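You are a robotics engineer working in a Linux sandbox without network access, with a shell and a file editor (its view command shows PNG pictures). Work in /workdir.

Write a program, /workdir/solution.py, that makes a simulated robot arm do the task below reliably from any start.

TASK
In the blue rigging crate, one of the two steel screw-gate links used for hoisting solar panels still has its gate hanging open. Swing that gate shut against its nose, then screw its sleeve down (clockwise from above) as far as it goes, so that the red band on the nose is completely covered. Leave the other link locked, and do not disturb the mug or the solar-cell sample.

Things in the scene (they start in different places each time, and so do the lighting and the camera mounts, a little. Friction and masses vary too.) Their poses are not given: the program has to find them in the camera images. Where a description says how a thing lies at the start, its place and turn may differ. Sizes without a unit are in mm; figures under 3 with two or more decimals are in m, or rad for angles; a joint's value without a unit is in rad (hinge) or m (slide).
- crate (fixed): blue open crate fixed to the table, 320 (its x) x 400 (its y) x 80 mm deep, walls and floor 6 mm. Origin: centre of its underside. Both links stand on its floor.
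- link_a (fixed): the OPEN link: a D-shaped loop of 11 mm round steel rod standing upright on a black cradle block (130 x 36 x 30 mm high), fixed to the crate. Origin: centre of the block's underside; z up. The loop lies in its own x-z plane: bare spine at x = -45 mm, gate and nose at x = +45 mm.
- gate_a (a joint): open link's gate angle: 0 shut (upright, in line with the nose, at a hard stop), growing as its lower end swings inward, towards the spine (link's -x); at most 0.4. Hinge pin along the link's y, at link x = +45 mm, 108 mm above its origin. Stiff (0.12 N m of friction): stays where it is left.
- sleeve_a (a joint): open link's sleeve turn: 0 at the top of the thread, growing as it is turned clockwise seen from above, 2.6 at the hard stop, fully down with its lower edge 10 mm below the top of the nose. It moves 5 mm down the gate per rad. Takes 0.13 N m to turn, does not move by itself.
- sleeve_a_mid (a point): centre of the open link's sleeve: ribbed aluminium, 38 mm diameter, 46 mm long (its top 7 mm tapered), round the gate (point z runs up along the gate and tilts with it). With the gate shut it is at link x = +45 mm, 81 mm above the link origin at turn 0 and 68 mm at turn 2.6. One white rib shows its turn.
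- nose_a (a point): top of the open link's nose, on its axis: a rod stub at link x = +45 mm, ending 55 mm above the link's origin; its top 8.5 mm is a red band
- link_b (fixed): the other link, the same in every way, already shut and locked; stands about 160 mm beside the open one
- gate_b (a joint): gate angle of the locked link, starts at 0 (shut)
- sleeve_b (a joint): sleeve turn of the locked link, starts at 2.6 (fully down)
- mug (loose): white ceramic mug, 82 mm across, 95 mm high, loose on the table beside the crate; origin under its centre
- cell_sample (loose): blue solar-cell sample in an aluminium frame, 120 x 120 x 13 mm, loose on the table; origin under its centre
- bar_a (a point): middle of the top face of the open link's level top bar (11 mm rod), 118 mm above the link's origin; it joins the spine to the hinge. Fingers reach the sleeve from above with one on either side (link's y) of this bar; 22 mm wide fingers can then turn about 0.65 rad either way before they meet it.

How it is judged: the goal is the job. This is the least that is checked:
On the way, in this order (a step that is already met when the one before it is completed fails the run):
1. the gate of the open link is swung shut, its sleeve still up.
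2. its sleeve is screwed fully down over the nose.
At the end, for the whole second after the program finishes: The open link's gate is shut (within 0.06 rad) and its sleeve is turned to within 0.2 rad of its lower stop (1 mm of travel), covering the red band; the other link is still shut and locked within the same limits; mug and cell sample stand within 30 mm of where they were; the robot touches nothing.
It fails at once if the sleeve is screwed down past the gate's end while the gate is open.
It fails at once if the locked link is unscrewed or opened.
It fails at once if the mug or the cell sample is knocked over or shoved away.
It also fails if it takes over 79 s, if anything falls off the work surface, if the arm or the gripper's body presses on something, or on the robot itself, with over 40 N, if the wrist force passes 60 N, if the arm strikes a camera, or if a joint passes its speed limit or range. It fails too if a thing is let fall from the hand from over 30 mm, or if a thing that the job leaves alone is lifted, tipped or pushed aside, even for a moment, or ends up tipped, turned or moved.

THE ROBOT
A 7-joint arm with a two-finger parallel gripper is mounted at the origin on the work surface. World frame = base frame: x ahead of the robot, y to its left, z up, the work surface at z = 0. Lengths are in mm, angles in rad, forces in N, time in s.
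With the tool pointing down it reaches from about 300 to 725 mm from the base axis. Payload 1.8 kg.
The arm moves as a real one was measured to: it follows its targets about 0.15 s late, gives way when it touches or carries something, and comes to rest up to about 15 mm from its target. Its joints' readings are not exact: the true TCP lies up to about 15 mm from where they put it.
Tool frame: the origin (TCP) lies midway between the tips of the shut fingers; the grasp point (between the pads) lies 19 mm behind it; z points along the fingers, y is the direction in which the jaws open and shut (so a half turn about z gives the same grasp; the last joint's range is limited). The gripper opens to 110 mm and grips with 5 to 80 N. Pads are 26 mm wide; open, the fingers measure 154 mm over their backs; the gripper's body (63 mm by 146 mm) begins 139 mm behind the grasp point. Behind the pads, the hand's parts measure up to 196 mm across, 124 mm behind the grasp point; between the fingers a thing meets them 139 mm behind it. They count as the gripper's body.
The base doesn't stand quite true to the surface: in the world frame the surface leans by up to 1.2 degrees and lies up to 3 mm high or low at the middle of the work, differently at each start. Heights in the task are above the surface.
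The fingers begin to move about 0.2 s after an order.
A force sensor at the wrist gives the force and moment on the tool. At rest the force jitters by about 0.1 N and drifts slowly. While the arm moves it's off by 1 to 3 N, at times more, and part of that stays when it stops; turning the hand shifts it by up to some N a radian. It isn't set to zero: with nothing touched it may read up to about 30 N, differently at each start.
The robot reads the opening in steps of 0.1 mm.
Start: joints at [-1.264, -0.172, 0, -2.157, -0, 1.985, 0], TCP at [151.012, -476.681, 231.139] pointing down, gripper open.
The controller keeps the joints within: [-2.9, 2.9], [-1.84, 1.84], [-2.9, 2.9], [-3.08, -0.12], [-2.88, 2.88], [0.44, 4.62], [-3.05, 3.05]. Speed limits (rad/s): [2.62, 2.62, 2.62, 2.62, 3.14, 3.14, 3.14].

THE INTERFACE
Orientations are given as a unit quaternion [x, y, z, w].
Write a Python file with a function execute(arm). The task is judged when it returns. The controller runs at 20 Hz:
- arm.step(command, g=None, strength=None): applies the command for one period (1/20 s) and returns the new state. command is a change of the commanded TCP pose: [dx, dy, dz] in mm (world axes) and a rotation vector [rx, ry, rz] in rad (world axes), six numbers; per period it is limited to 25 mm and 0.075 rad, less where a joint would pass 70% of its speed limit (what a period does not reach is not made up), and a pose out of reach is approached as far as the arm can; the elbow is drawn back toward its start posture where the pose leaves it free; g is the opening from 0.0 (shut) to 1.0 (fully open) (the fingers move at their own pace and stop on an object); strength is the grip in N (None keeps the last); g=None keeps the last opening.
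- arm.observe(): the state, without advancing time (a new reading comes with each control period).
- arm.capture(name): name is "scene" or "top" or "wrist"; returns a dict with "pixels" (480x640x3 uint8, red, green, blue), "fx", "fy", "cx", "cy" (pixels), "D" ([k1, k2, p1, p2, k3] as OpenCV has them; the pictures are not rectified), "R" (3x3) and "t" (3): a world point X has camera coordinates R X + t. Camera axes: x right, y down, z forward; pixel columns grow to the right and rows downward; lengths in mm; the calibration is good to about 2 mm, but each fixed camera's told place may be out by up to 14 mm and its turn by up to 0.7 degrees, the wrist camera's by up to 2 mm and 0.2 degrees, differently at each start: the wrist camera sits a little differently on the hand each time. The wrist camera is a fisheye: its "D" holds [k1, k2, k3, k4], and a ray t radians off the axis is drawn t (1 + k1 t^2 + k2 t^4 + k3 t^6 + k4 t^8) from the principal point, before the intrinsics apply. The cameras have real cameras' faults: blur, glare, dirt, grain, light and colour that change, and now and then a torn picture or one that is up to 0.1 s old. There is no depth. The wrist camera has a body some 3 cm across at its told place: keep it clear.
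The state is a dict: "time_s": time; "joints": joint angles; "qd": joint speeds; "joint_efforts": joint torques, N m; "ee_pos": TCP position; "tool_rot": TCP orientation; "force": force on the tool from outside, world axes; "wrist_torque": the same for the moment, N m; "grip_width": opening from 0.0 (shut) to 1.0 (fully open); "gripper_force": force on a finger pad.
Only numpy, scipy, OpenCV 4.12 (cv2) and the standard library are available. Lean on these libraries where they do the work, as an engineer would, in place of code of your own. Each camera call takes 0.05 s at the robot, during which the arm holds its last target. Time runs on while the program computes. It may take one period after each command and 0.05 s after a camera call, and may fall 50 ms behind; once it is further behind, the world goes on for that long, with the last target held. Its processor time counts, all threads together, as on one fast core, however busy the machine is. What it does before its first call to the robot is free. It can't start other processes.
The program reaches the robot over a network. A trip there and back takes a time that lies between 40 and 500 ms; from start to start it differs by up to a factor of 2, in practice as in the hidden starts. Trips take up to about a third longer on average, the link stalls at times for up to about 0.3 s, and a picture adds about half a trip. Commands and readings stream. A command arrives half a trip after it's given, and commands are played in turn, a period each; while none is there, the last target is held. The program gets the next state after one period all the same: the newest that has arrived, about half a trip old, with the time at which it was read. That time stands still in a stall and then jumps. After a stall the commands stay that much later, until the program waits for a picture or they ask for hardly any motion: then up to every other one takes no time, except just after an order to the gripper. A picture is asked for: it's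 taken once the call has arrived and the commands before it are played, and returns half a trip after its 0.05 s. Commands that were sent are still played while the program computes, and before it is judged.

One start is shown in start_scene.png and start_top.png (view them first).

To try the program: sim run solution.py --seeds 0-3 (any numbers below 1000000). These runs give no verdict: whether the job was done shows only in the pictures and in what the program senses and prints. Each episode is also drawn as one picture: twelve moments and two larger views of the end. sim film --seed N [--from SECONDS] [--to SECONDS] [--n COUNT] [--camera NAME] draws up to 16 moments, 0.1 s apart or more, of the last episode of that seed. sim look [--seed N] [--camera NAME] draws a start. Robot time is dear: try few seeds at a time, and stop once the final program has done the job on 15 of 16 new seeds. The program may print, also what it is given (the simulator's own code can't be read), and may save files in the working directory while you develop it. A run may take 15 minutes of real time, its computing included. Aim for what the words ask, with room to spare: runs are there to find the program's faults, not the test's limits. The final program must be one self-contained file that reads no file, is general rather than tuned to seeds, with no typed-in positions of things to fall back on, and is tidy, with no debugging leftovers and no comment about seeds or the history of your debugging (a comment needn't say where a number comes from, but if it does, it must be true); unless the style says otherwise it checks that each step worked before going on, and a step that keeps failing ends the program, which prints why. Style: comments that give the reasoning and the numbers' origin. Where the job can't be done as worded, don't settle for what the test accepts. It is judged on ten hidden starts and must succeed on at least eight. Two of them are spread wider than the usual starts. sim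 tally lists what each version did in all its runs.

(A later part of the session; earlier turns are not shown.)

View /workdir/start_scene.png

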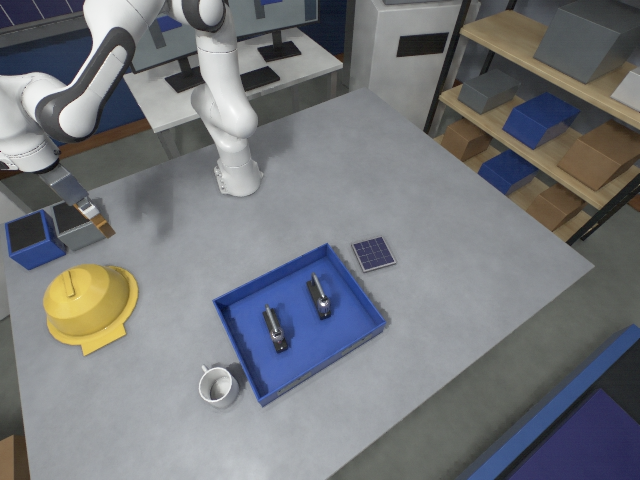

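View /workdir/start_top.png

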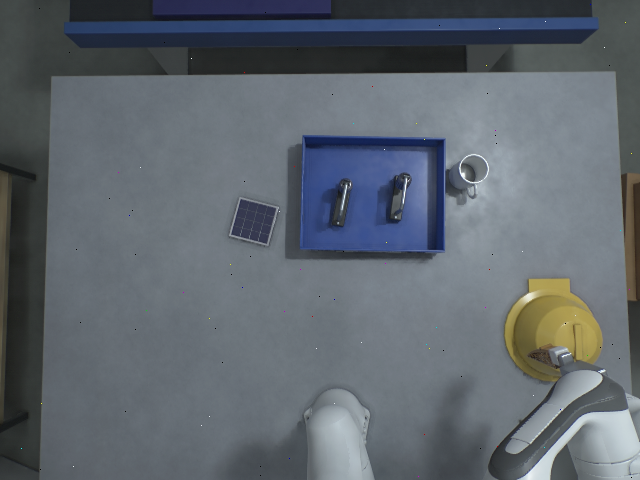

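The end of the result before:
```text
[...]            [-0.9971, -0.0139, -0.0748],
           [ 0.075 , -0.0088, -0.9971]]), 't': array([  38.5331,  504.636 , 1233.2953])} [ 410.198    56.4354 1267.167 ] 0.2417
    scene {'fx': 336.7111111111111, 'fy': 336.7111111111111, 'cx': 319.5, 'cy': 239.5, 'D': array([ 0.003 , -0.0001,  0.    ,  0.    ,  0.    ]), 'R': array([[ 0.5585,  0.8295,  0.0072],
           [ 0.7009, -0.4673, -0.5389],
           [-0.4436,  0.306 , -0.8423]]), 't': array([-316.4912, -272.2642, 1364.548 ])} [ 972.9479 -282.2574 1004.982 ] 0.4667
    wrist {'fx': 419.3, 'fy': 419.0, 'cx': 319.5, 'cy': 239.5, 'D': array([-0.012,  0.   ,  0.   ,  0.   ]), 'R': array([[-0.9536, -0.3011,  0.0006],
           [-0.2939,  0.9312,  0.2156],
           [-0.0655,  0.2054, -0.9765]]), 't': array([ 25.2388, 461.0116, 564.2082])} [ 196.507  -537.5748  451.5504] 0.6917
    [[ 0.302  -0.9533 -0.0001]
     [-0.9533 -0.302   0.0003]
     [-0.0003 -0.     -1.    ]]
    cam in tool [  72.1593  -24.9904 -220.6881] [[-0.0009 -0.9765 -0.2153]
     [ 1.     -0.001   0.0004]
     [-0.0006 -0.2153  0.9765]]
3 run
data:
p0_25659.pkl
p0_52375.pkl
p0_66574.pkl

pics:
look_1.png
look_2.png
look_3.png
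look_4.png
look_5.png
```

```bash
cd /workdir; cat > lib0.py <<'E'
import numpy as np, cv2, pickle
from scipy.spatial.transform import Rotation as Rot
def project(cam,X):
    Xc=X@cam['R'].T+cam['t']
    K=np.array([[cam['fx'],0,cam['cx']],[0,cam['fy'],cam['cy']],[0,0,1]])
    D=np.asarray(cam['D'],float); z=np.zeros(3)
    if len(D)==4: return cv2.fisheye.projectPoints(Xc.reshape(-1,1,3),z,z,K,D)[0].reshape(X.shape[:-1]+(2,))
    return cv2.projectPoints(Xc.reshape(-1,1,3),z,z,K,D)[0].reshape(X.shape[:-1]+(2,))
def find_links(cam):
    res=2.5
    xs=np.arange(250,1000,res); ys=np.arange(-550,550,res)
    X,Y=np.meshgrid(xs,ys,indexing='ij')
    P=np.stack([X,Y,np.full_like(X,60)],-1)@cam['R'].T+cam['t']
    u=(P[...,0]/P[...,2]*cam['fx']+cam['cx']).astype(np.float32); v=(P[...,1]/P[...,2]*cam['fy']+cam['cy']).astype(np.float32)
    im=cv2.remap(cv2.medianBlur(cam['pixels'],3),u,v,cv2.INTER_LINEAR).astype(np.float32)
    b=(im[...,2]-im[...,0])/(im[...,2]+20)
    m=(b>0.35).astype(np.uint8)
    cs,_=cv2.findContours(cv2.morphologyEx(m,cv2.MORPH_OPEN,np.ones((3,3))),cv2.RETR_EXTERNAL,cv2.CHAIN_APPROX_SIMPLE)
    c=max(cs,key=cv2.contourArea); ins=np.zeros_like(m); cv2.fillConvexPoly(ins,cv2.convexHull(c),1)
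    ins=cv2.erode(ins,np.ones((15,15)))
    h=cv2.morphologyEx(ins*(1-m),cv2.MORPH_CLOSE,np.ones((5,5)))
    n,lab,st,_=cv2.connectedComponentsWithStats(h)
    out=[]
    for i in 1+np.argsort(-st[1:,4])[:2]:
        p=np.stack([X[lab==i],Y[lab==i]],1); w,V=np.linalg.eigh(np.cov(p.T)); d=V[:,1]*np.sign(V[:,1]@p.mean(0))
        out.append((*p.mean(0),np.arctan2(d[1],d[0])))
    return np.array(out)
def down(yaw): return Rot.from_euler('z',yaw)*Rot.from_euler('x',np.pi)
class Rb:
    def __init__(s,arm):
        s.arm=arm; s.s=arm.observe(); s.p=np.array(s.s['ee_pos']); s.r=Rot.from_quat(s.s['tool_rot']); s.log=[]; s.g=1.0
    def step(s,p,r,g=None,st=None):
        s.s=s.arm.step(np.r_[p-s.p,(r*s.r.inv()).as_rotvec()],g,st); s.p=np.array(p); s.r=r
        s.log.append(dict(s.s,cp=s.p,cr=s.r.as_quat()))
    def move(s,p,r,v=300,w=0.9,g=None):
        p0,r0=s.p,s.r; rv=(r*r0.inv()).as_rotvec()
        n=int(max(np.linalg.norm(p-p0)/v,np.linalg.norm(rv)/w,0.2)*20*1.5)+1
        for i in range(1,n+1):
            a=i/n; a=a*a*(3-2*a); s.step(p0+a*(p-p0),Rot.from_rotvec(a*rv)*r0,g)
    def wait(s,t,g=None,st=None):
        for i in range(int(t*20)): s.step(s.p,s.r,g,st)
E
cat lib0.py > probe1.py; cat >> probe1.py <<'E'
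def execute(arm):
    np.set_printoptions(precision=3,suppress=True)
    rb=Rb(arm); top=arm.capture('top'); L=find_links(top); print(L)
    shots=[]
    def shot(tag):
        rb.wait(0.7); c=arm.capture('wrist'); s=arm.observe(); shots.append((tag,c,s)); print(tag,s['time_s'],s['ee_pos']-rb.p,(Rot.from_quat(s['tool_rot'])*rb.r.inv()).as_rotvec(),s['force'],s['joints'])
    c=L.mean(0)
    rb.move(np.r_[c[:2],240],down(c[2])); shot('mid')
    for i in range(2):
        x,y,a=L[i]; ex=np.array([np.cos(a),np.sin(a),0]); ey=np.array([-np.sin(a),np.cos(a),0]); o=np.array([x,y,0])
        rb.move(o+40*ex+[0,0,165],down(a)); shot('over%d'%i)
        sg=np.sign(ey[:2]@(L[1-i,:2]-L[i,:2]))
        rb.move(o+0*ex+sg*ey*70+[0,0,170],Rot.from_rotvec(-sg*0.55*ex)*down(a)); shot('side%d'%i)
    rb.move(np.r_[c[:2],170],down(c[2])); shot('midlow')
    rb.wait(1.2,g=0.2); shot('g.2'); rb.wait(0.7,g=0); shot('g0')
    pickle.dump(dict(top=top,L=L,shots=shots,log=rb.log),open('data/p1_%d_%d.pkl'%(L[0,0],L[0,1]),'wb'))
E
python3 -c "
from lib0 import *
import glob
for f in glob.glob('data/p0*'): print(find_links(pickle.load(open(f,'rb'))['top']))"
```

```text
[[ 520.76874206 -183.93900889   -0.96501711]
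 [ 631.72244094  -69.08136483   -0.85536689]]
[[ 6.63895664e+02 -1.13245257e+01 -7.95013544e-01]
 [ 5.69431818e+02 -1.37544766e+02 -4.66772321e-01]]
[[ 5.28442797e+02 -3.71716102e+01  3.52474430e-01]
 [ 4.48447738e+02  1.01244150e+02  4.73159146e-01]]
```

```bash
cd /workdir; sim run probe1.py --seeds 1-2; ls data pics
```

```text
seed 1: ran (18.93 s)
  peaks (forces smoothed over 0.04 s; joint_speed as a share of its limit): {'wrist_N': 2.37, 'joint_speed': 0.4}
  printed:
    [[528.443 -37.172   0.352]
     [448.448 101.244   0.473]]
    mid 4.25 [-4.521  1.607 -0.168] [ 0.009  0.003 -0.012] [  1.969 -10.339  -5.584] [-0.248 -0.23   0.29  -2.184  0.08   1.959 -0.397]
    over0 5.9333 [ 1.449  2.941 -3.25 ] [0.016 0.    0.002] [  2.031 -10.417  -5.268] [-0.196  0.088  0.155 -2.034  0.003  2.12  -0.397]
    side0 7.8667 [ 2.808  5.763 -7.246] [0.024 0.011 0.007] [ 1.868 -9.98  -5.299] [ 0.08  -0.095  0.274 -2.336 -0.608  2.153  0.358]
    over1 9.8 [-1.765 -6.539  0.012] [-0.02  -0.008 -0.011] [  1.82  -10.274  -4.982] [ 0.17  -0.13   0.071 -2.288 -0.015  2.161 -0.214]
    side1 11.725 [ 2.254 -5.053 -5.132] [-0.028 -0.011 -0.008] [  2.056 -10.866  -5.107] [-0.066  0.134 -0.138 -2.002  0.425  1.771 -0.834]
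    midlow 13.7 [-2.466  3.514 -1.785] [0.014 0.026 0.009] [  1.948 -10.197  -5.41 ] [ 0.01  -0.132  0.052 -2.274  0.027  2.118 -0.374]
    g.2 15.8833 [-2.389  2.432 -1.742] [0.014 0.026 0.008] [  1.911 -10.132  -5.214] [ 0.02  -0.132  0.04  -2.274  0.024  2.118 -0.373]
    g0 17.5167 [-2.38   2.368 -1.739] [0.014 0.026 0.008] [  2.076 -10.189  -5.308] [ 0.028 -0.132  0.032 -2.274  0.023  2.118 -0.372]
seed 2: ran (18.56 s)
  peaks (forces smoothed over 0.04 s; joint_speed as a share of its limit): {'wrist_N': 2.35, 'joint_speed': 0.44}
  printed:
    [[ 520.769 -183.939   -0.965]
     [ 631.722  -69.081   -0.855]]
    mid 3.975 [ 1.911  0.974 -1.636] [ 0.004 -0.02   0.006] [ -0.417  -4.504 -17.39 ] [-0.515  0.087  0.308 -1.842 -0.02   1.944  0.703]
    over0 5.7167 [-3.708  2.079 -2.958] [ 0.01   0.019 -0.012] [ -0.506  -4.643 -17.519] [-0.512  0.145  0.138 -1.954 -0.02   2.076  0.612]
    side0 7.6167 [ 2.249 -2.516 -1.536] [-0.007 -0.02   0.003] [ -0.304  -4.754 -17.683] [-0.074  0.634  0.034 -1.239 -0.351  1.445  0.956]
    over1 9.55 [-1.674 -4.945 -2.708] [-0.02   0.026 -0.011] [ -0.47   -4.417 -17.747] [-0.175  0.403  0.034 -1.582 -0.04   1.962  0.739]
    side1 11.4583 [-4.148 -0.975 -4.806] [0.007 0.031 0.006] [ -0.501  -4.628 -17.646] [-0.408 -0.014 -0.002 -2.274  0.713  2.345 -0.042]
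    midlow 13.3667 [ 2.56   2.777 -1.38 ] [ 0.012 -0.021  0.009] [ -0.573  -4.495 -17.699] [-0.285  0.133  0.068 -1.96   0.008  2.111  0.68 ]
    g.2 15.5083 [ 2.374  2.067 -1.49 ] [ 0.009 -0.02   0.009] [ -0.547  -4.232 -17.523] [-0.26   0.133  0.044 -1.96   0.008  2.111  0.68 ]
    g0 17.1917 [ 2.286  1.762 -1.534] [ 0.007 -0.02   0.009] [ -0.412  -4.481 -17.597] [-0.251  0.133  0.034 -1.96   0.008  2.111  0.68 ]
seed 1 drawn, picture: /workdir/pics/film_5_1.png
seed 2 drawn, picture: /workdir/pics/film_5_2.png
2 run
data:
p0_25659.pkl
p0_52375.pkl
p0_66574.pkl
p1_520_-183.pkl
p1_528_-37.pkl

pics:
film_5_1.png
film_5_2.png
look_1.png
look_2.png
look_3.png
look_4.png
look_5.png
```

```bash
cd /workdir; cat > mont.py <<'E'
import sys,pickle,cv2,numpy as np
def mont(ims,cols,name):
    ims=list(ims)
    while len(ims)%cols: ims.append(np.zeros_like(ims[0]))
    cv2.imwrite(name,np.vstack([np.hstack(ims[i:i+cols]) for i in range(0,len(ims),cols)])[...,::-1])
if __name__=='__main__':
    d=pickle.load(open(sys.argv[1],'rb')); mont([c['pixels'] for t,c,s in d['shots']],3,sys.argv[2])
E
python3 mont.py data/p1_528_-37.pkl a.png; python3 mont.py data/p1_520_-183.pkl b.png
```

View /workdir/a.png

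View /workdir/b.png

View /workdir/pics/film_5_1.png

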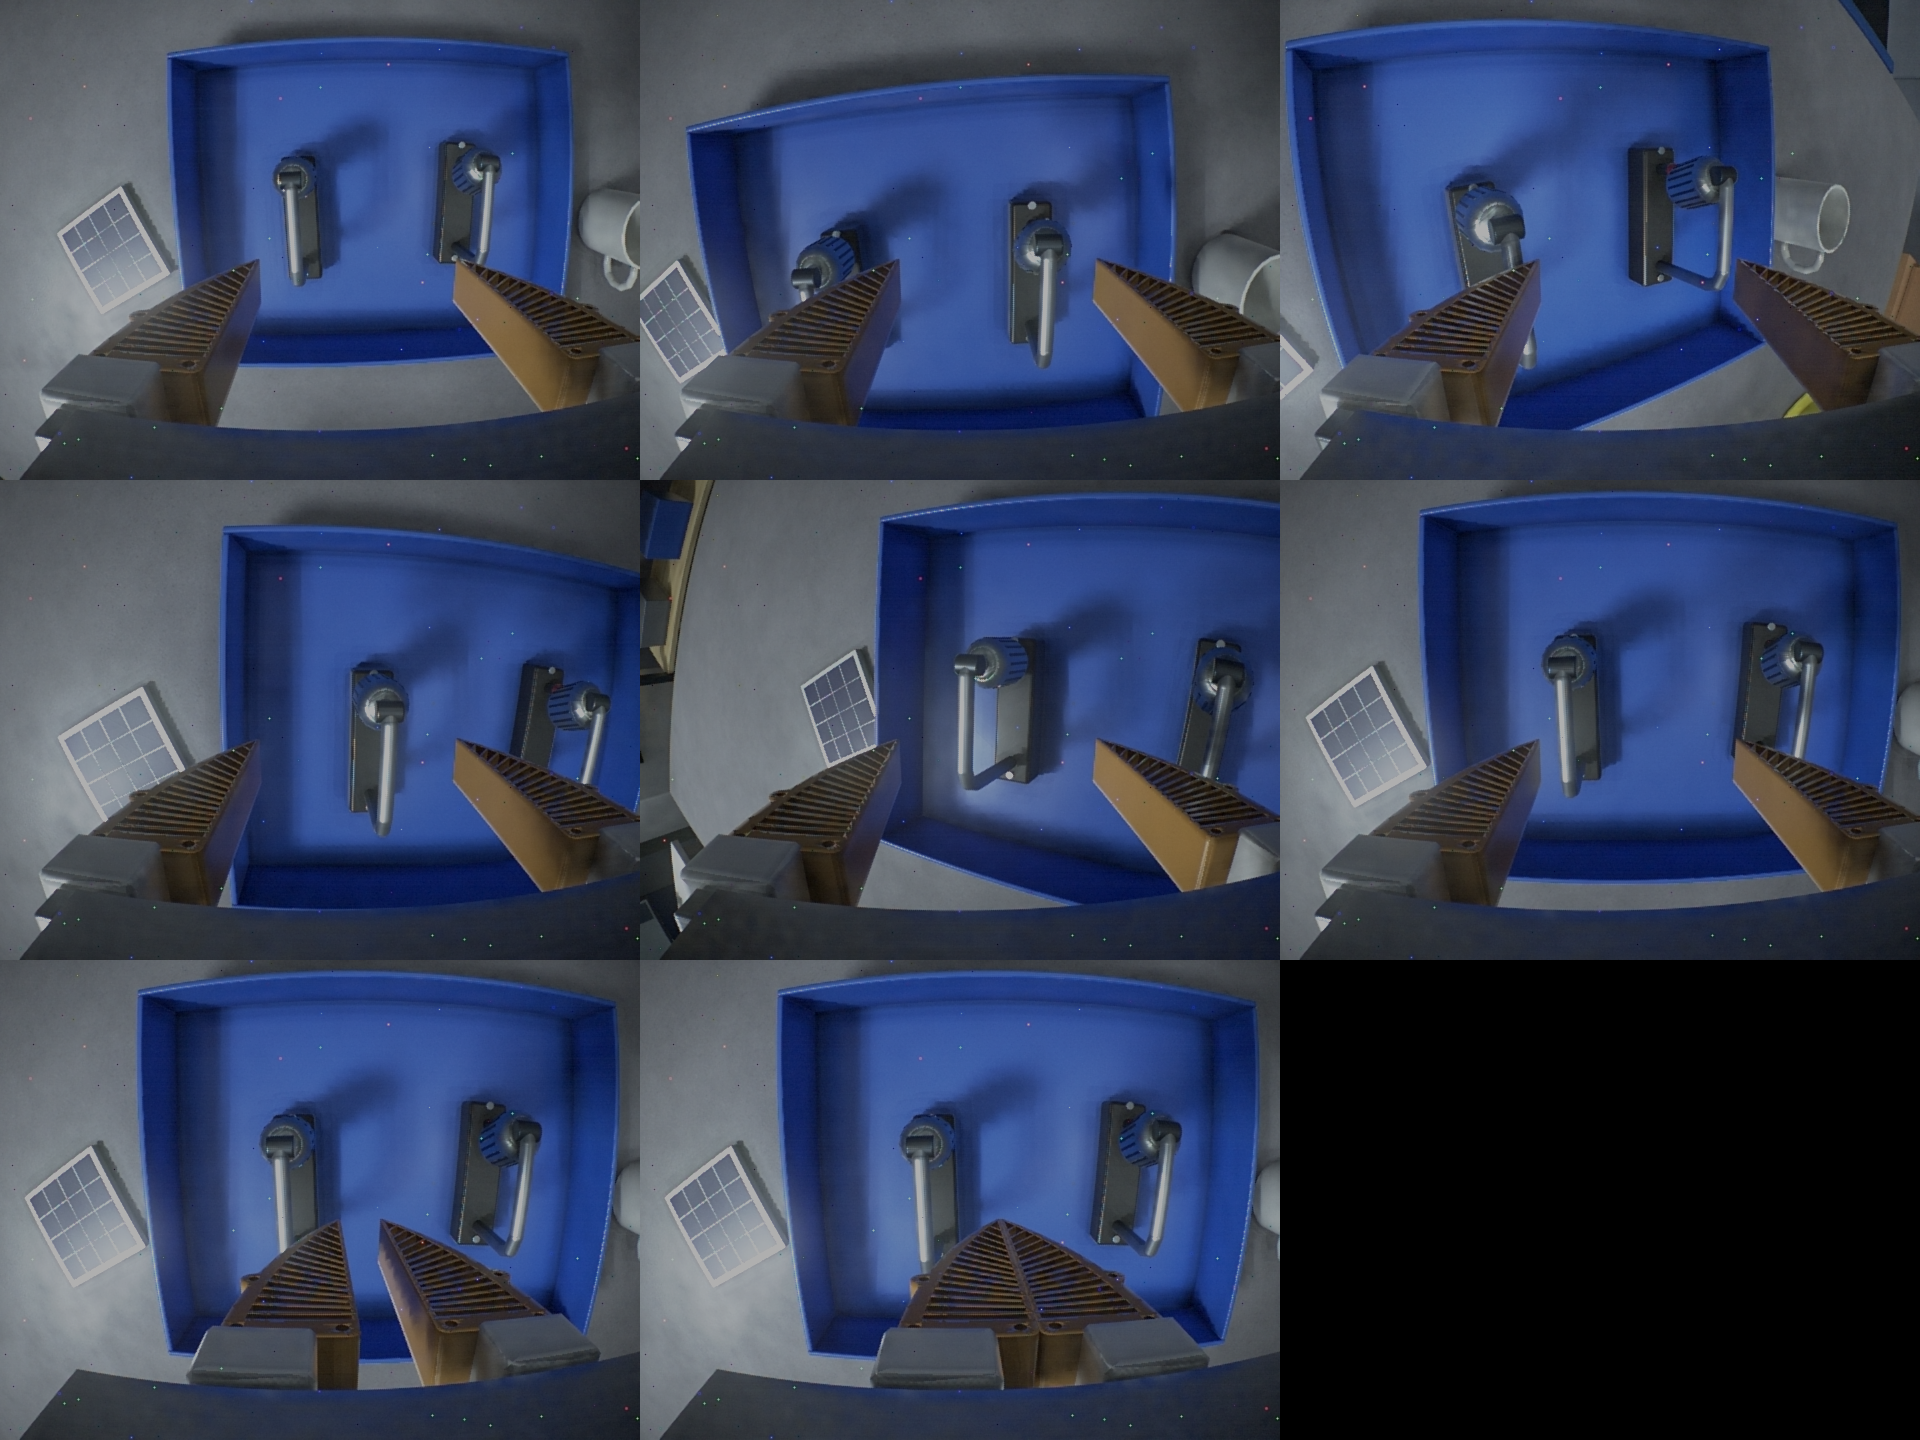

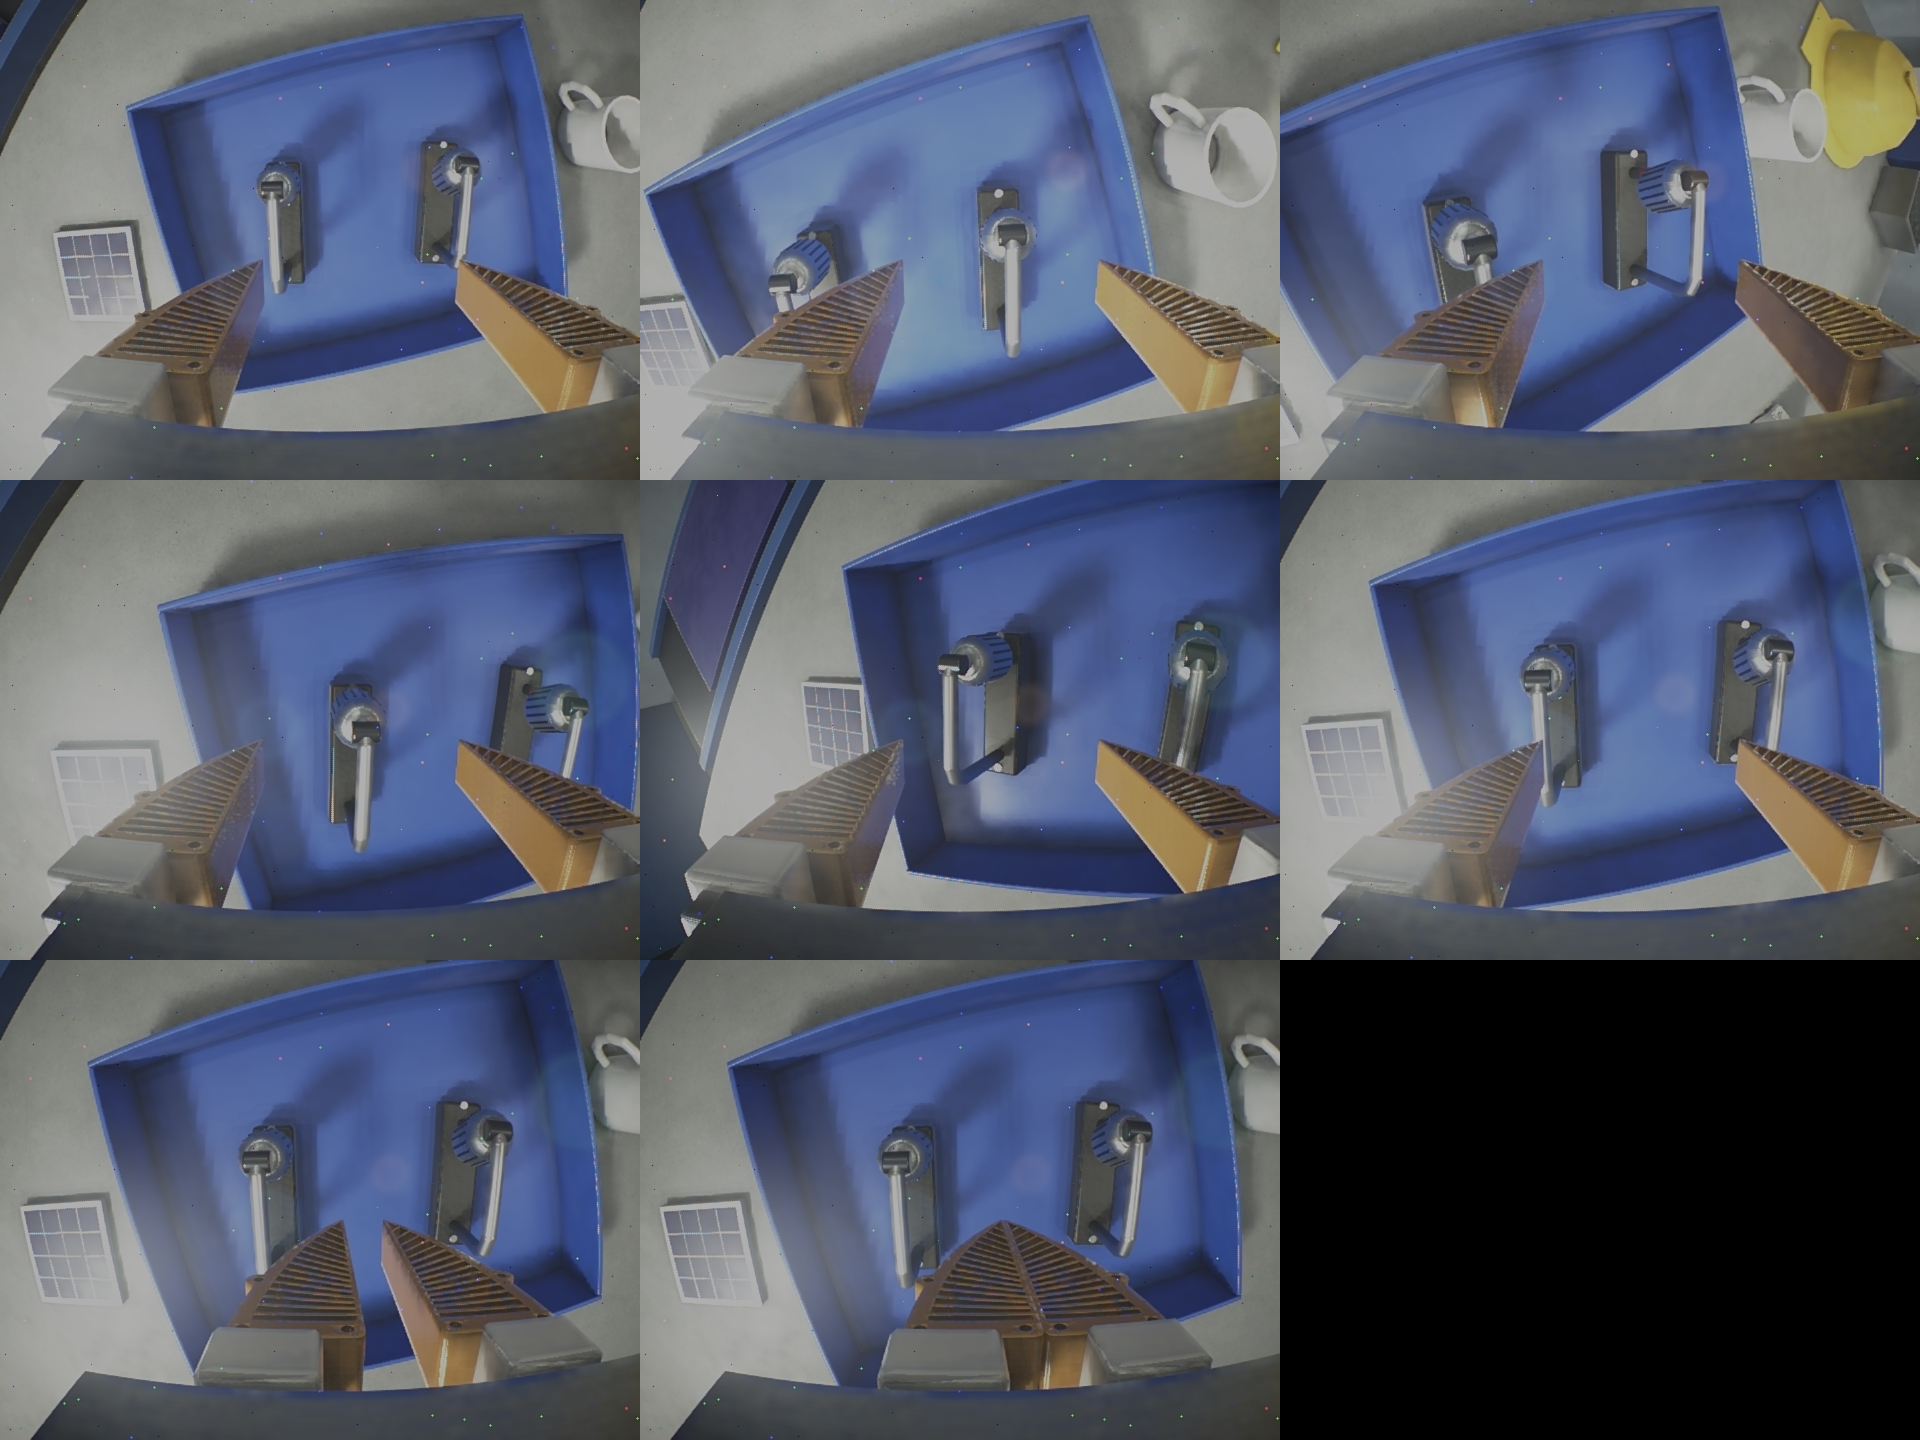

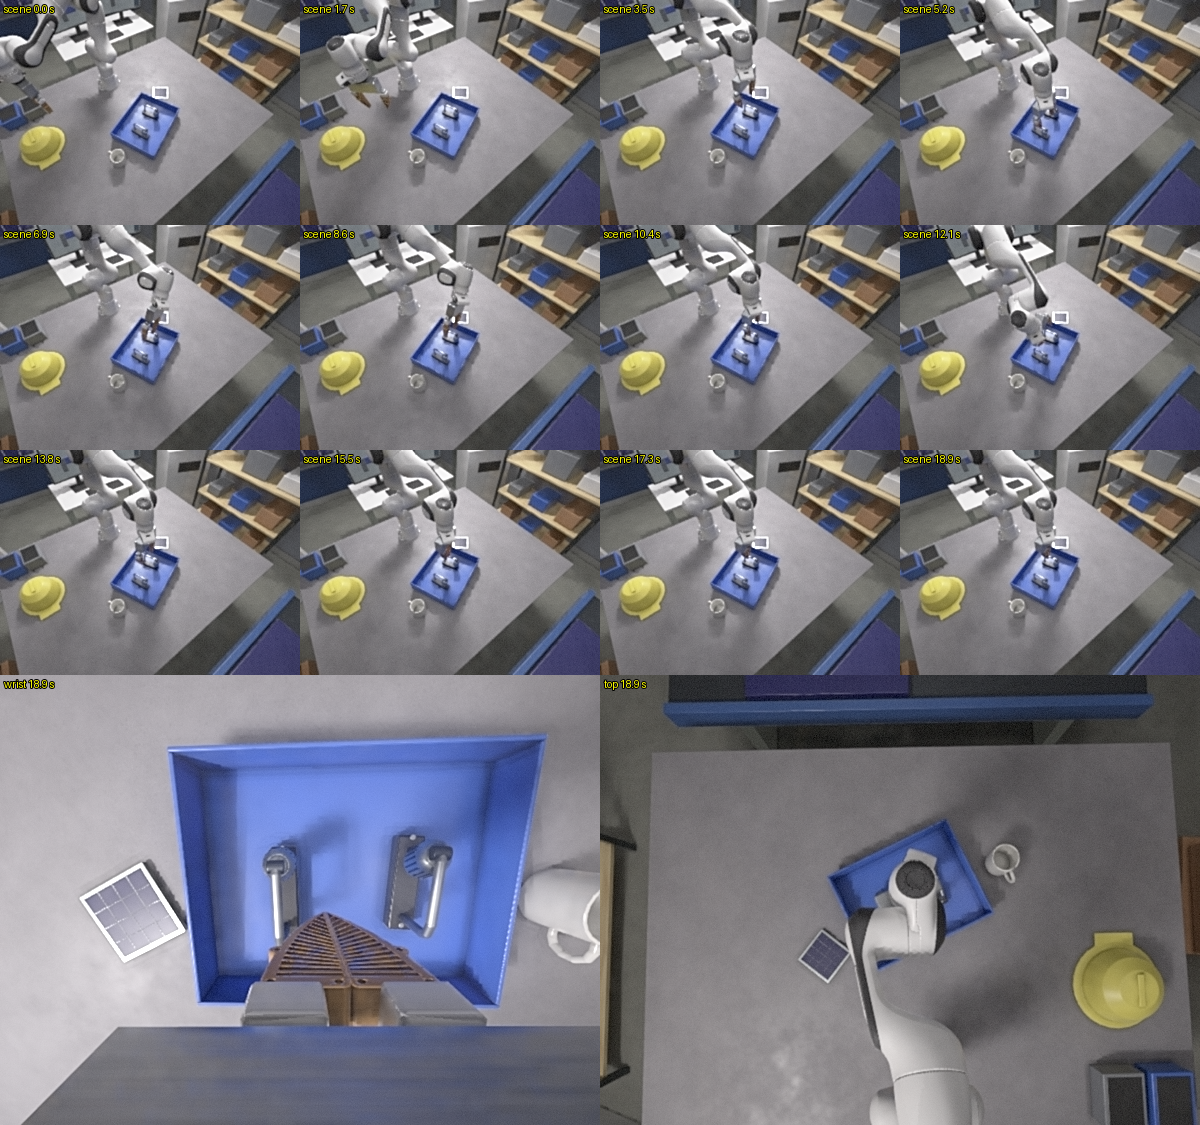

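```bash
cd /workdir; cat > z.py <<'E'
from lib0 import *; from mont import mont
ims=[]
for f in ['data/p1_528_-37.pkl','data/p1_520_-183.pkl']:
    d=pickle.load(open(f,'rb'))
    for k,i in [(1,0),(2,0),(3,1),(4,1)]:
        c=d['shots'][k][1]; u,v=project(c,np.array([[*d['L'][i,:2],65.]]))[0]
        im=cv2.getRectSubPix(c['pixels'],(150,210),(u,v)); ims.append(cv2.resize(im,None,fx=3.3,fy=3.3,interpolation=cv2.INTER_CUBIC))
mont(ims,4,'a.png')
E
python3 z.py
```

View /workdir/a.png

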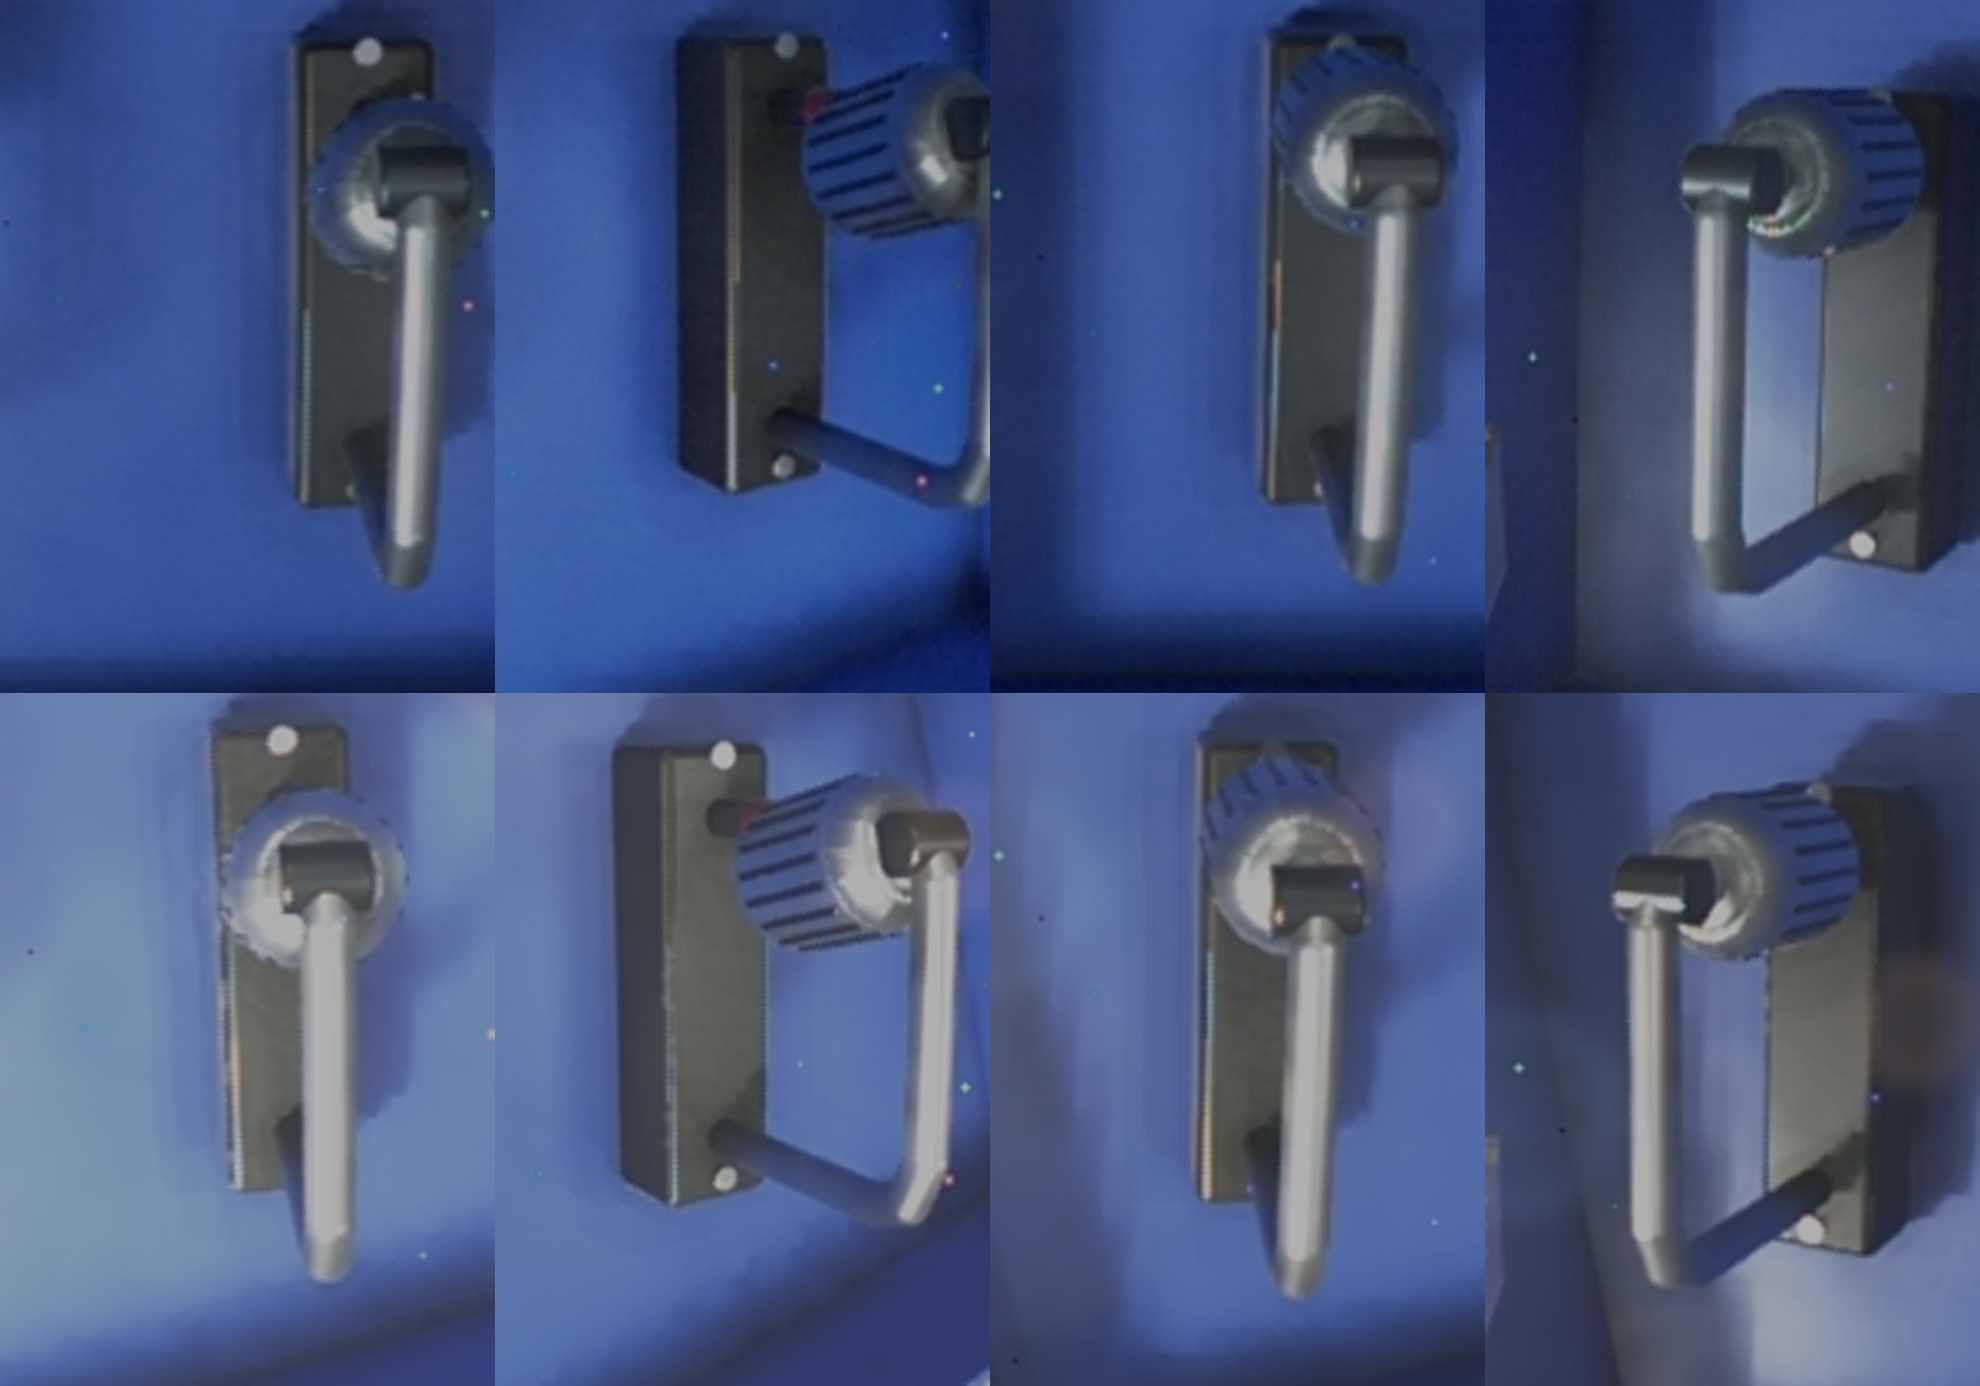

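```bash
cd /workdir; python3 -c "import matplotlib; print(matplotlib.__version__)"; cat > z.py <<'E'
from lib0 import *
np.set_printoptions(precision=2,suppress=True,linewidth=200)
d=pickle.load(open('data/p1_528_-37.pkl','rb'))
for s in d['log'][60:190:2]:
    print('%.2f'%s['time_s'],s['cp'],s['ee_pos']-s['cp'],100*(Rot.from_quat(s['tool_rot'])*Rot.from_quat(s['cr']).inv()).as_rotvec(),s['force'],s['wrist_torque'])
print([(round(s['time_s'],2),round(s['grip_width'],3)) for s in d['log'][-70:]])
E
python3 z.py
```

```text
3.23 [488.18  31.64 239.99] [-20.37 -16.31  -0.33] [  0.97   0.01 -10.18] [ 2.86 -9.56 -6.35] [-0.03  0.07 -0.17]
3.33 [488.45  32.04 240.  ] [-14.77  -8.45  -0.38] [ 0.99  0.11 -7.3 ] [ 1.91 -9.58 -5.69] [-0.05  0.06 -0.17]
3.42 [488.45  32.04 240.  ] [-10.1   -2.21  -0.56] [ 0.91  0.2  -4.95] [ 3.14 -9.67 -4.57] [-0.04  0.06 -0.18]
3.53 [488.45  32.04 240.  ] [-6.21  2.4  -0.9 ] [ 0.77  0.3  -3.05] [ 1.28 -9.56 -5.5 ] [-0.01  0.04 -0.17]
3.62 [488.45  32.04 240.  ] [-4.82  2.94 -1.05] [ 0.72  0.35 -2.42] [ 2.44 -9.95 -5.78] [-0.04  0.05 -0.17]
3.73 [488.45  32.04 240.  ] [-4.43  1.88 -0.96] [ 0.72  0.35 -2.21] [  2.45 -10.13  -5.7 ] [-0.1   0.07 -0.17]
3.83 [488.45  32.04 240.  ] [-4.35  1.07 -0.54] [ 0.74  0.29 -2.11] [  2.01 -10.24  -5.56] [-0.12  0.08 -0.17]
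3.93 [488.45  32.04 240.  ] [-4.33  1.24 -0.16] [ 0.77  0.23 -1.89] [  1.57 -10.07  -5.65] [-0.08  0.08 -0.16]
4.28 [489.75  31.1  238.74] [-5.83  2.52  1.06] [ 0.89  0.29 -1.09] [  1.95 -10.1   -5.63] [-0.1   0.09 -0.17]
4.42 [498.93  24.55 229.86] [-15.08   9.2    9.81] [ 0.94  0.33 -0.27] [  2.1  -10.23  -5.17] [-0.09  0.08 -0.18]
4.51 [514.03  13.75 215.25] [-30.19  20.07  24.39] [0.95 0.33 0.93] [  1.9  -10.06  -5.41] [-0.09  0.09 -0.17]
4.60 [531.68   1.15 198.18] [-47.87  32.1   41.02] [0.9  0.41 2.31] [ 2.1  -9.74 -4.78] [-0.01  0.12 -0.17]
4.71 [548.48 -10.86 181.93] [-61.43  39.36  53.39] [0.66 0.31 3.28] [  1.55 -10.55  -4.24] [ 0.07  0.25 -0.17]
4.81 [561.04 -19.83 169.78] [-63.48  38.3   55.27] [ 0.46 -0.23  3.34] [ 0.78 -9.48 -3.49] [ 0.01  0.23 -0.16]
4.92 [565.98 -23.36 165.  ] [-51.16  27.67  41.61] [ 0.55 -0.46  2.36] [ 1.   -9.84 -5.24] [-0.08  0.16 -0.17]
5.02 [565.98 -23.36 165.  ] [-33.36  15.03  21.75] [ 0.87 -0.2   1.11] [  1.63 -11.93  -4.54] [-0.15  0.05 -0.18]
5.12 [565.98 -23.36 165.  ] [-17.71   5.36   4.36] [1.28 0.33 0.15] [  2.86 -11.52  -6.55] [-0.21 -0.05 -0.17]
5.21 [565.98 -23.36 165.  ] [-8.35  0.91 -5.39] [ 1.65  0.91 -0.32] [  3.57 -11.24  -7.25] [-0.25 -0.11 -0.17]
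5.32 [565.98 -23.36 165.  ] [-2.78  1.07 -7.13] [ 1.89  0.87 -0.27] [  2.43 -10.88  -5.88] [-0.15 -0.02 -0.17]
5.42 [565.98 -23.36 165.  ] [ 0.27  3.17 -4.24] [1.82 0.24 0.14] [  2.17 -10.25  -5.42] [-0.08  0.07 -0.17]
5.52 [565.98 -23.36 165.  ] [ 1.55  4.36 -3.06] [ 1.78 -0.01  0.37] [  2.17 -10.19  -4.69] [-0.06  0.06 -0.17]
5.62 [565.98 -23.36 165.  ] [ 1.54  4.   -3.09] [1.72 0.   0.32] [  1.96 -10.04  -5.09] [-0.1   0.07 -0.18]
6.03 [564.08 -21.76 165.15] [ 3.37  1.49 -3.41] [3.15 0.62 0.22] [  1.81 -10.49  -4.99] [-0.1   0.08 -0.17]
6.13 [558.93 -17.43 165.57] [ 8.53 -2.85 -3.82] [7.45 2.21 0.23] [  2.11 -10.14  -5.24] [-0.11  0.1  -0.17]
6.22 [551.41 -11.11 166.18] [16.05 -8.92 -4.45] [13.72  4.54  0.3 ] [  1.96 -10.15  -5.17] [-0.13  0.09 -0.18]
6.32 [542.38  -3.51 166.91] [ 24.97 -15.54  -5.23] [20.72  7.4   0.61] [  2.08 -11.62  -5.66] [-0.2   0.02 -0.18]
6.41 [532.7    4.63 167.7 ] [ 31.72 -20.85  -6.55] [26.51 10.73  0.65] [  3.24 -11.52  -4.47] [-0.21 -0.03 -0.18]
6.53 [523.23  12.59 168.46] [ 32.1  -18.87  -8.15] [27.98 13.28  0.49] [  3.16 -11.34  -5.37] [-0.01 -0.01 -0.17]
6.63 [514.85  19.64 169.14] [ 30.39 -14.06  -8.63] [27.69 14.23  0.42] [  3.06 -11.    -4.86] [ 0.3   0.04 -0.16]
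6.72 [508.41  25.05 169.67] [25.61 -9.1  -8.51] [25.46 13.98  0.32] [  1.65 -11.1   -4.16] [ 0.54  0.15 -0.18]
6.83 [504.77  28.11 169.96] [17.   -3.23 -8.1 ] [20.13 12.07  0.29] [ 1.24 -9.06 -6.54] [ 0.74  0.3  -0.19]
6.94 [504.28  28.52 170.  ] [ 7.31  4.7  -8.29] [12.23  8.01  0.68] [ 0.56 -8.35 -5.14] [ 0.94  0.43 -0.2 ]
7.03 [504.28  28.52 170.  ] [ 2.96  9.37 -9.14] [7.84 5.23 1.08] [ 0.65 -8.9  -5.52] [ 1.08  0.5  -0.22]
7.12 [504.28  28.52 170.  ] [  0.42  11.87 -10.01] [4.62 3.04 1.29] [ 0.13 -7.52 -5.73] [ 1.2   0.55 -0.22]
7.23 [504.28  28.52 170.  ] [ 0.69 10.16 -9.41] [2.85 1.75 1.08] [  1.66 -10.16  -6.32] [ 1.09  0.49 -0.21]
7.33 [504.28  28.52 170.  ] [ 1.88  7.17 -8.31] [2.46 1.39 0.83] [  1.65 -10.19  -5.35] [ 1.07  0.46 -0.19]
7.44 [504.28  28.52 170.  ] [ 2.47  4.92 -7.62] [2.37 1.25 0.56] [  1.81 -10.28  -5.08] [ 1.06  0.46 -0.18]
7.52 [504.28  28.52 170.  ] [ 2.58  4.65 -7.5 ] [2.37 1.23 0.54] [  1.77 -10.16  -5.44] [ 1.07  0.46 -0.18]
7.92 [504.12  29.25 169.96] [ 3.03  4.98 -7.17] [2.05 0.89 0.61] [  1.86 -10.11  -5.46] [ 1.08  0.47 -0.19]
8.03 [502.92  34.61 169.67] [ 4.25 -0.37 -6.86] [-0.91 -0.41 -0.07] [ 1.79 -9.88 -5.56] [ 1.09  0.47 -0.2 ]
8.11 [500.81  44.1  169.14] [ 6.35 -9.85 -6.32] [-6.16 -2.72 -1.3 ] [  2.01 -10.06  -5.6 ] [ 1.09  0.47 -0.2 ]
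8.21 [498.06  56.46 168.46] [  9.2  -22.41  -5.41] [-12.96  -5.77  -2.96] [ 1.76 -9.55 -6.23] [ 1.13  0.5  -0.18]
8.29 [494.96  70.41 167.7 ] [ 12.24 -36.56  -3.66] [-20.31  -9.15  -5.02] [ 1.4  -9.71 -5.54] [ 1.03  0.44 -0.18]
8.42 [491.79  84.68 166.91] [ 11.55 -45.06  -1.71] [-24.4  -10.2   -6.66] [ 2.1  -9.93 -4.86] [ 0.98  0.44 -0.19]
8.50 [488.83  97.99 166.18] [ 10.98 -50.91   0.24] [-27.21 -10.73  -7.65] [ 2.13 -9.92 -5.88] [ 0.86  0.39 -0.19]
8.61 [486.36 109.08 165.57] [ 10.03 -51.22   2.43] [-26.62 -10.14  -7.72] [ 2.07 -9.37 -5.57] [ 0.65  0.28 -0.19]
8.71 [484.68 116.66 165.15] [  8.08 -47.73   2.24] [-24.35  -8.89  -7.19] [  1.87 -10.58  -5.62] [ 0.54  0.29 -0.18]
8.81 [484.05 119.47 165.  ] [  4.66 -37.87   0.9 ] [-18.71  -6.27  -5.87] [  2.94 -10.52  -5.55] [ 0.43  0.22 -0.18]
8.91 [484.05 119.47 165.  ] [  1.93 -26.38   0.54] [-11.88  -3.76  -4.26] [  0.96 -10.71  -6.42] [ 0.24  0.16 -0.18]
9.03 [484.05 119.47 165.  ] [  0.17 -16.1    0.91] [-5.79 -2.   -2.74] [  2.04 -11.15  -5.53] [ 0.1   0.13 -0.18]
9.08 [484.05 119.47 165.  ] [ -0.35 -12.7    0.96] [-3.91 -1.51 -2.2 ] [  2.24 -11.04  -5.31] [ 0.05  0.11 -0.18]
9.22 [484.05 119.47 165.  ] [-1.32 -8.33  0.34] [-2.27 -0.97 -1.45] [  2.63 -10.24  -5.06] [-0.    0.11 -0.18]
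9.32 [484.05 119.47 165.  ] [-1.79 -6.87 -0.05] [-2.12 -0.86 -1.21] [ 1.9  -9.88 -5.53] [ 0.01  0.11 -0.17]
9.40 [484.05 119.47 165.  ] [-1.94 -6.36 -0.13] [-2.1  -0.83 -1.12] [  1.94 -10.01  -5.52] [ 0.01  0.12 -0.18]
9.52 [484.05 119.47 165.  ] [-1.84 -6.41 -0.05] [-2.06 -0.84 -1.11] [  1.9  -10.13  -5.14] [-0.02  0.09 -0.17]
9.87 [483.94 116.98 165.15] [-1.65 -3.95 -0.13] [-3.49 -1.61 -1.08] [  1.99 -10.3   -5.3 ] [-0.02  0.11 -0.17]
10.00 [483.63 110.27 165.57] [-1.37  2.81 -0.56] [-7.58 -3.67 -1.07] [  1.94 -10.11  -5.34] [-0.02  0.1  -0.17]
10.10 [483.18 100.45 166.18] [-0.86 12.34 -1.18] [-13.42  -6.65  -1.07] [ 1.91 -9.29 -5.44] [ 0.05  0.12 -0.18]
10.18 [482.64  88.66 166.91] [ 0.09 22.78 -1.89] [-19.53 -10.02  -1.11] [ 1.69 -8.79 -4.34] [ 0.07  0.13 -0.17]
10.29 [482.05  76.03 167.7 ] [ 2.46 29.38 -2.71] [-24.16 -13.08  -1.41] [ 3.15 -9.19 -4.75] [ 0.08  0.08 -0.18]
10.40 [481.49  63.67 168.46] [ 3.25 28.75 -3.61] [-26.53 -14.33  -1.92] [ 2.38 -8.84 -5.51] [-0.1   0.04 -0.17]
10.50 [480.98  52.73 169.14] [ 2.95 23.12 -4.22] [-26.99 -14.28  -2.47] [  3.02 -10.48  -5.49] [-0.4  -0.04 -0.16]
10.58 [480.59  44.32 169.67] [ 2.2  17.78 -4.75] [-26.27 -13.7   -2.82] [  2.48 -10.17  -5.19] [-0.6  -0.1  -0.15]
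10.70 [480.38  39.58 169.96] [ 0.67  6.77 -5.45] [-20.77 -10.74  -3.04] [  1.77 -11.84  -3.99] [-0.83 -0.18 -0.14]
10.77 [480.35  38.93 170.  ] [ 0.05  0.56 -5.97] [-16.65  -8.58  -3.01] [  1.27 -10.85  -5.63] [-0.95 -0.23 -0.15]
[(13.23, 1.0), (13.28, 1.0), (13.33, 1.0), (13.38, 1.0), (13.74, 1.0), (13.79, 1.0), (13.83, 1.0), (13.89, 1.0), (13.94, 1.0), (13.97, 1.0), (14.05, 0.973), (14.07, 0.918), (14.15, 0.678), (14.18, 0.558), (14.24, 0.343), (14.3, 0.242), (14.33, 0.221), (14.37, 0.21), (14.43, 0.202), (14.48, 0.201), (14.54, 0.2), (14.58, 0.2), (14.63, 0.2), (14.69, 0.2), (14.74, 0.2), (14.78, 0.2), (14.85, 0.2), (14.89, 0.2), (14.94, 0.2), (14.99, 0.2), (15.04, 0.2), (15.09, 0.2), (15.12, 0.2), (15.19, 0.2), (15.24, 0.2), (15.29, 0.2), (15.34, 0.2), (15.38, 0.2), (15.41, 0.2), (15.46, 0.2), (15.53, 0.2), (15.53, 0.2), (15.93, 0.2), (15.98, 0.2), (16.02, 0.2), (16.08, 0.2), (16.13, 0.2), (16.18, 0.2), (16.24, 0.195), (16.28, 0.117), (16.33, 0.041), (16.39, 0.012), (16.43, 0.005), (16.48, 0.004), (16.52, 0.004), (16.57, 0.004), (16.64, 0.004), (16.69, 0.004), (16.74, 0.004), (16.77, 0.004), (16.84, 0.004), (16.9, 0.004), (16.93, 0.004), (16.99, 0.004), (17.04, 0.004), (17.07, 0.004), (17.14, 0.004), (17.19, 0.004), (17.24, 0.004), (17.29, 0.004)]
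Traceback (most recent call last):
  File "<string>", line 1, in <module>
    import matplotlib; print(matplotlib.__version__)
    ^^^^^^^^^^^^^^^^^
ModuleNotFoundError: No module named 'matplotlib'
```

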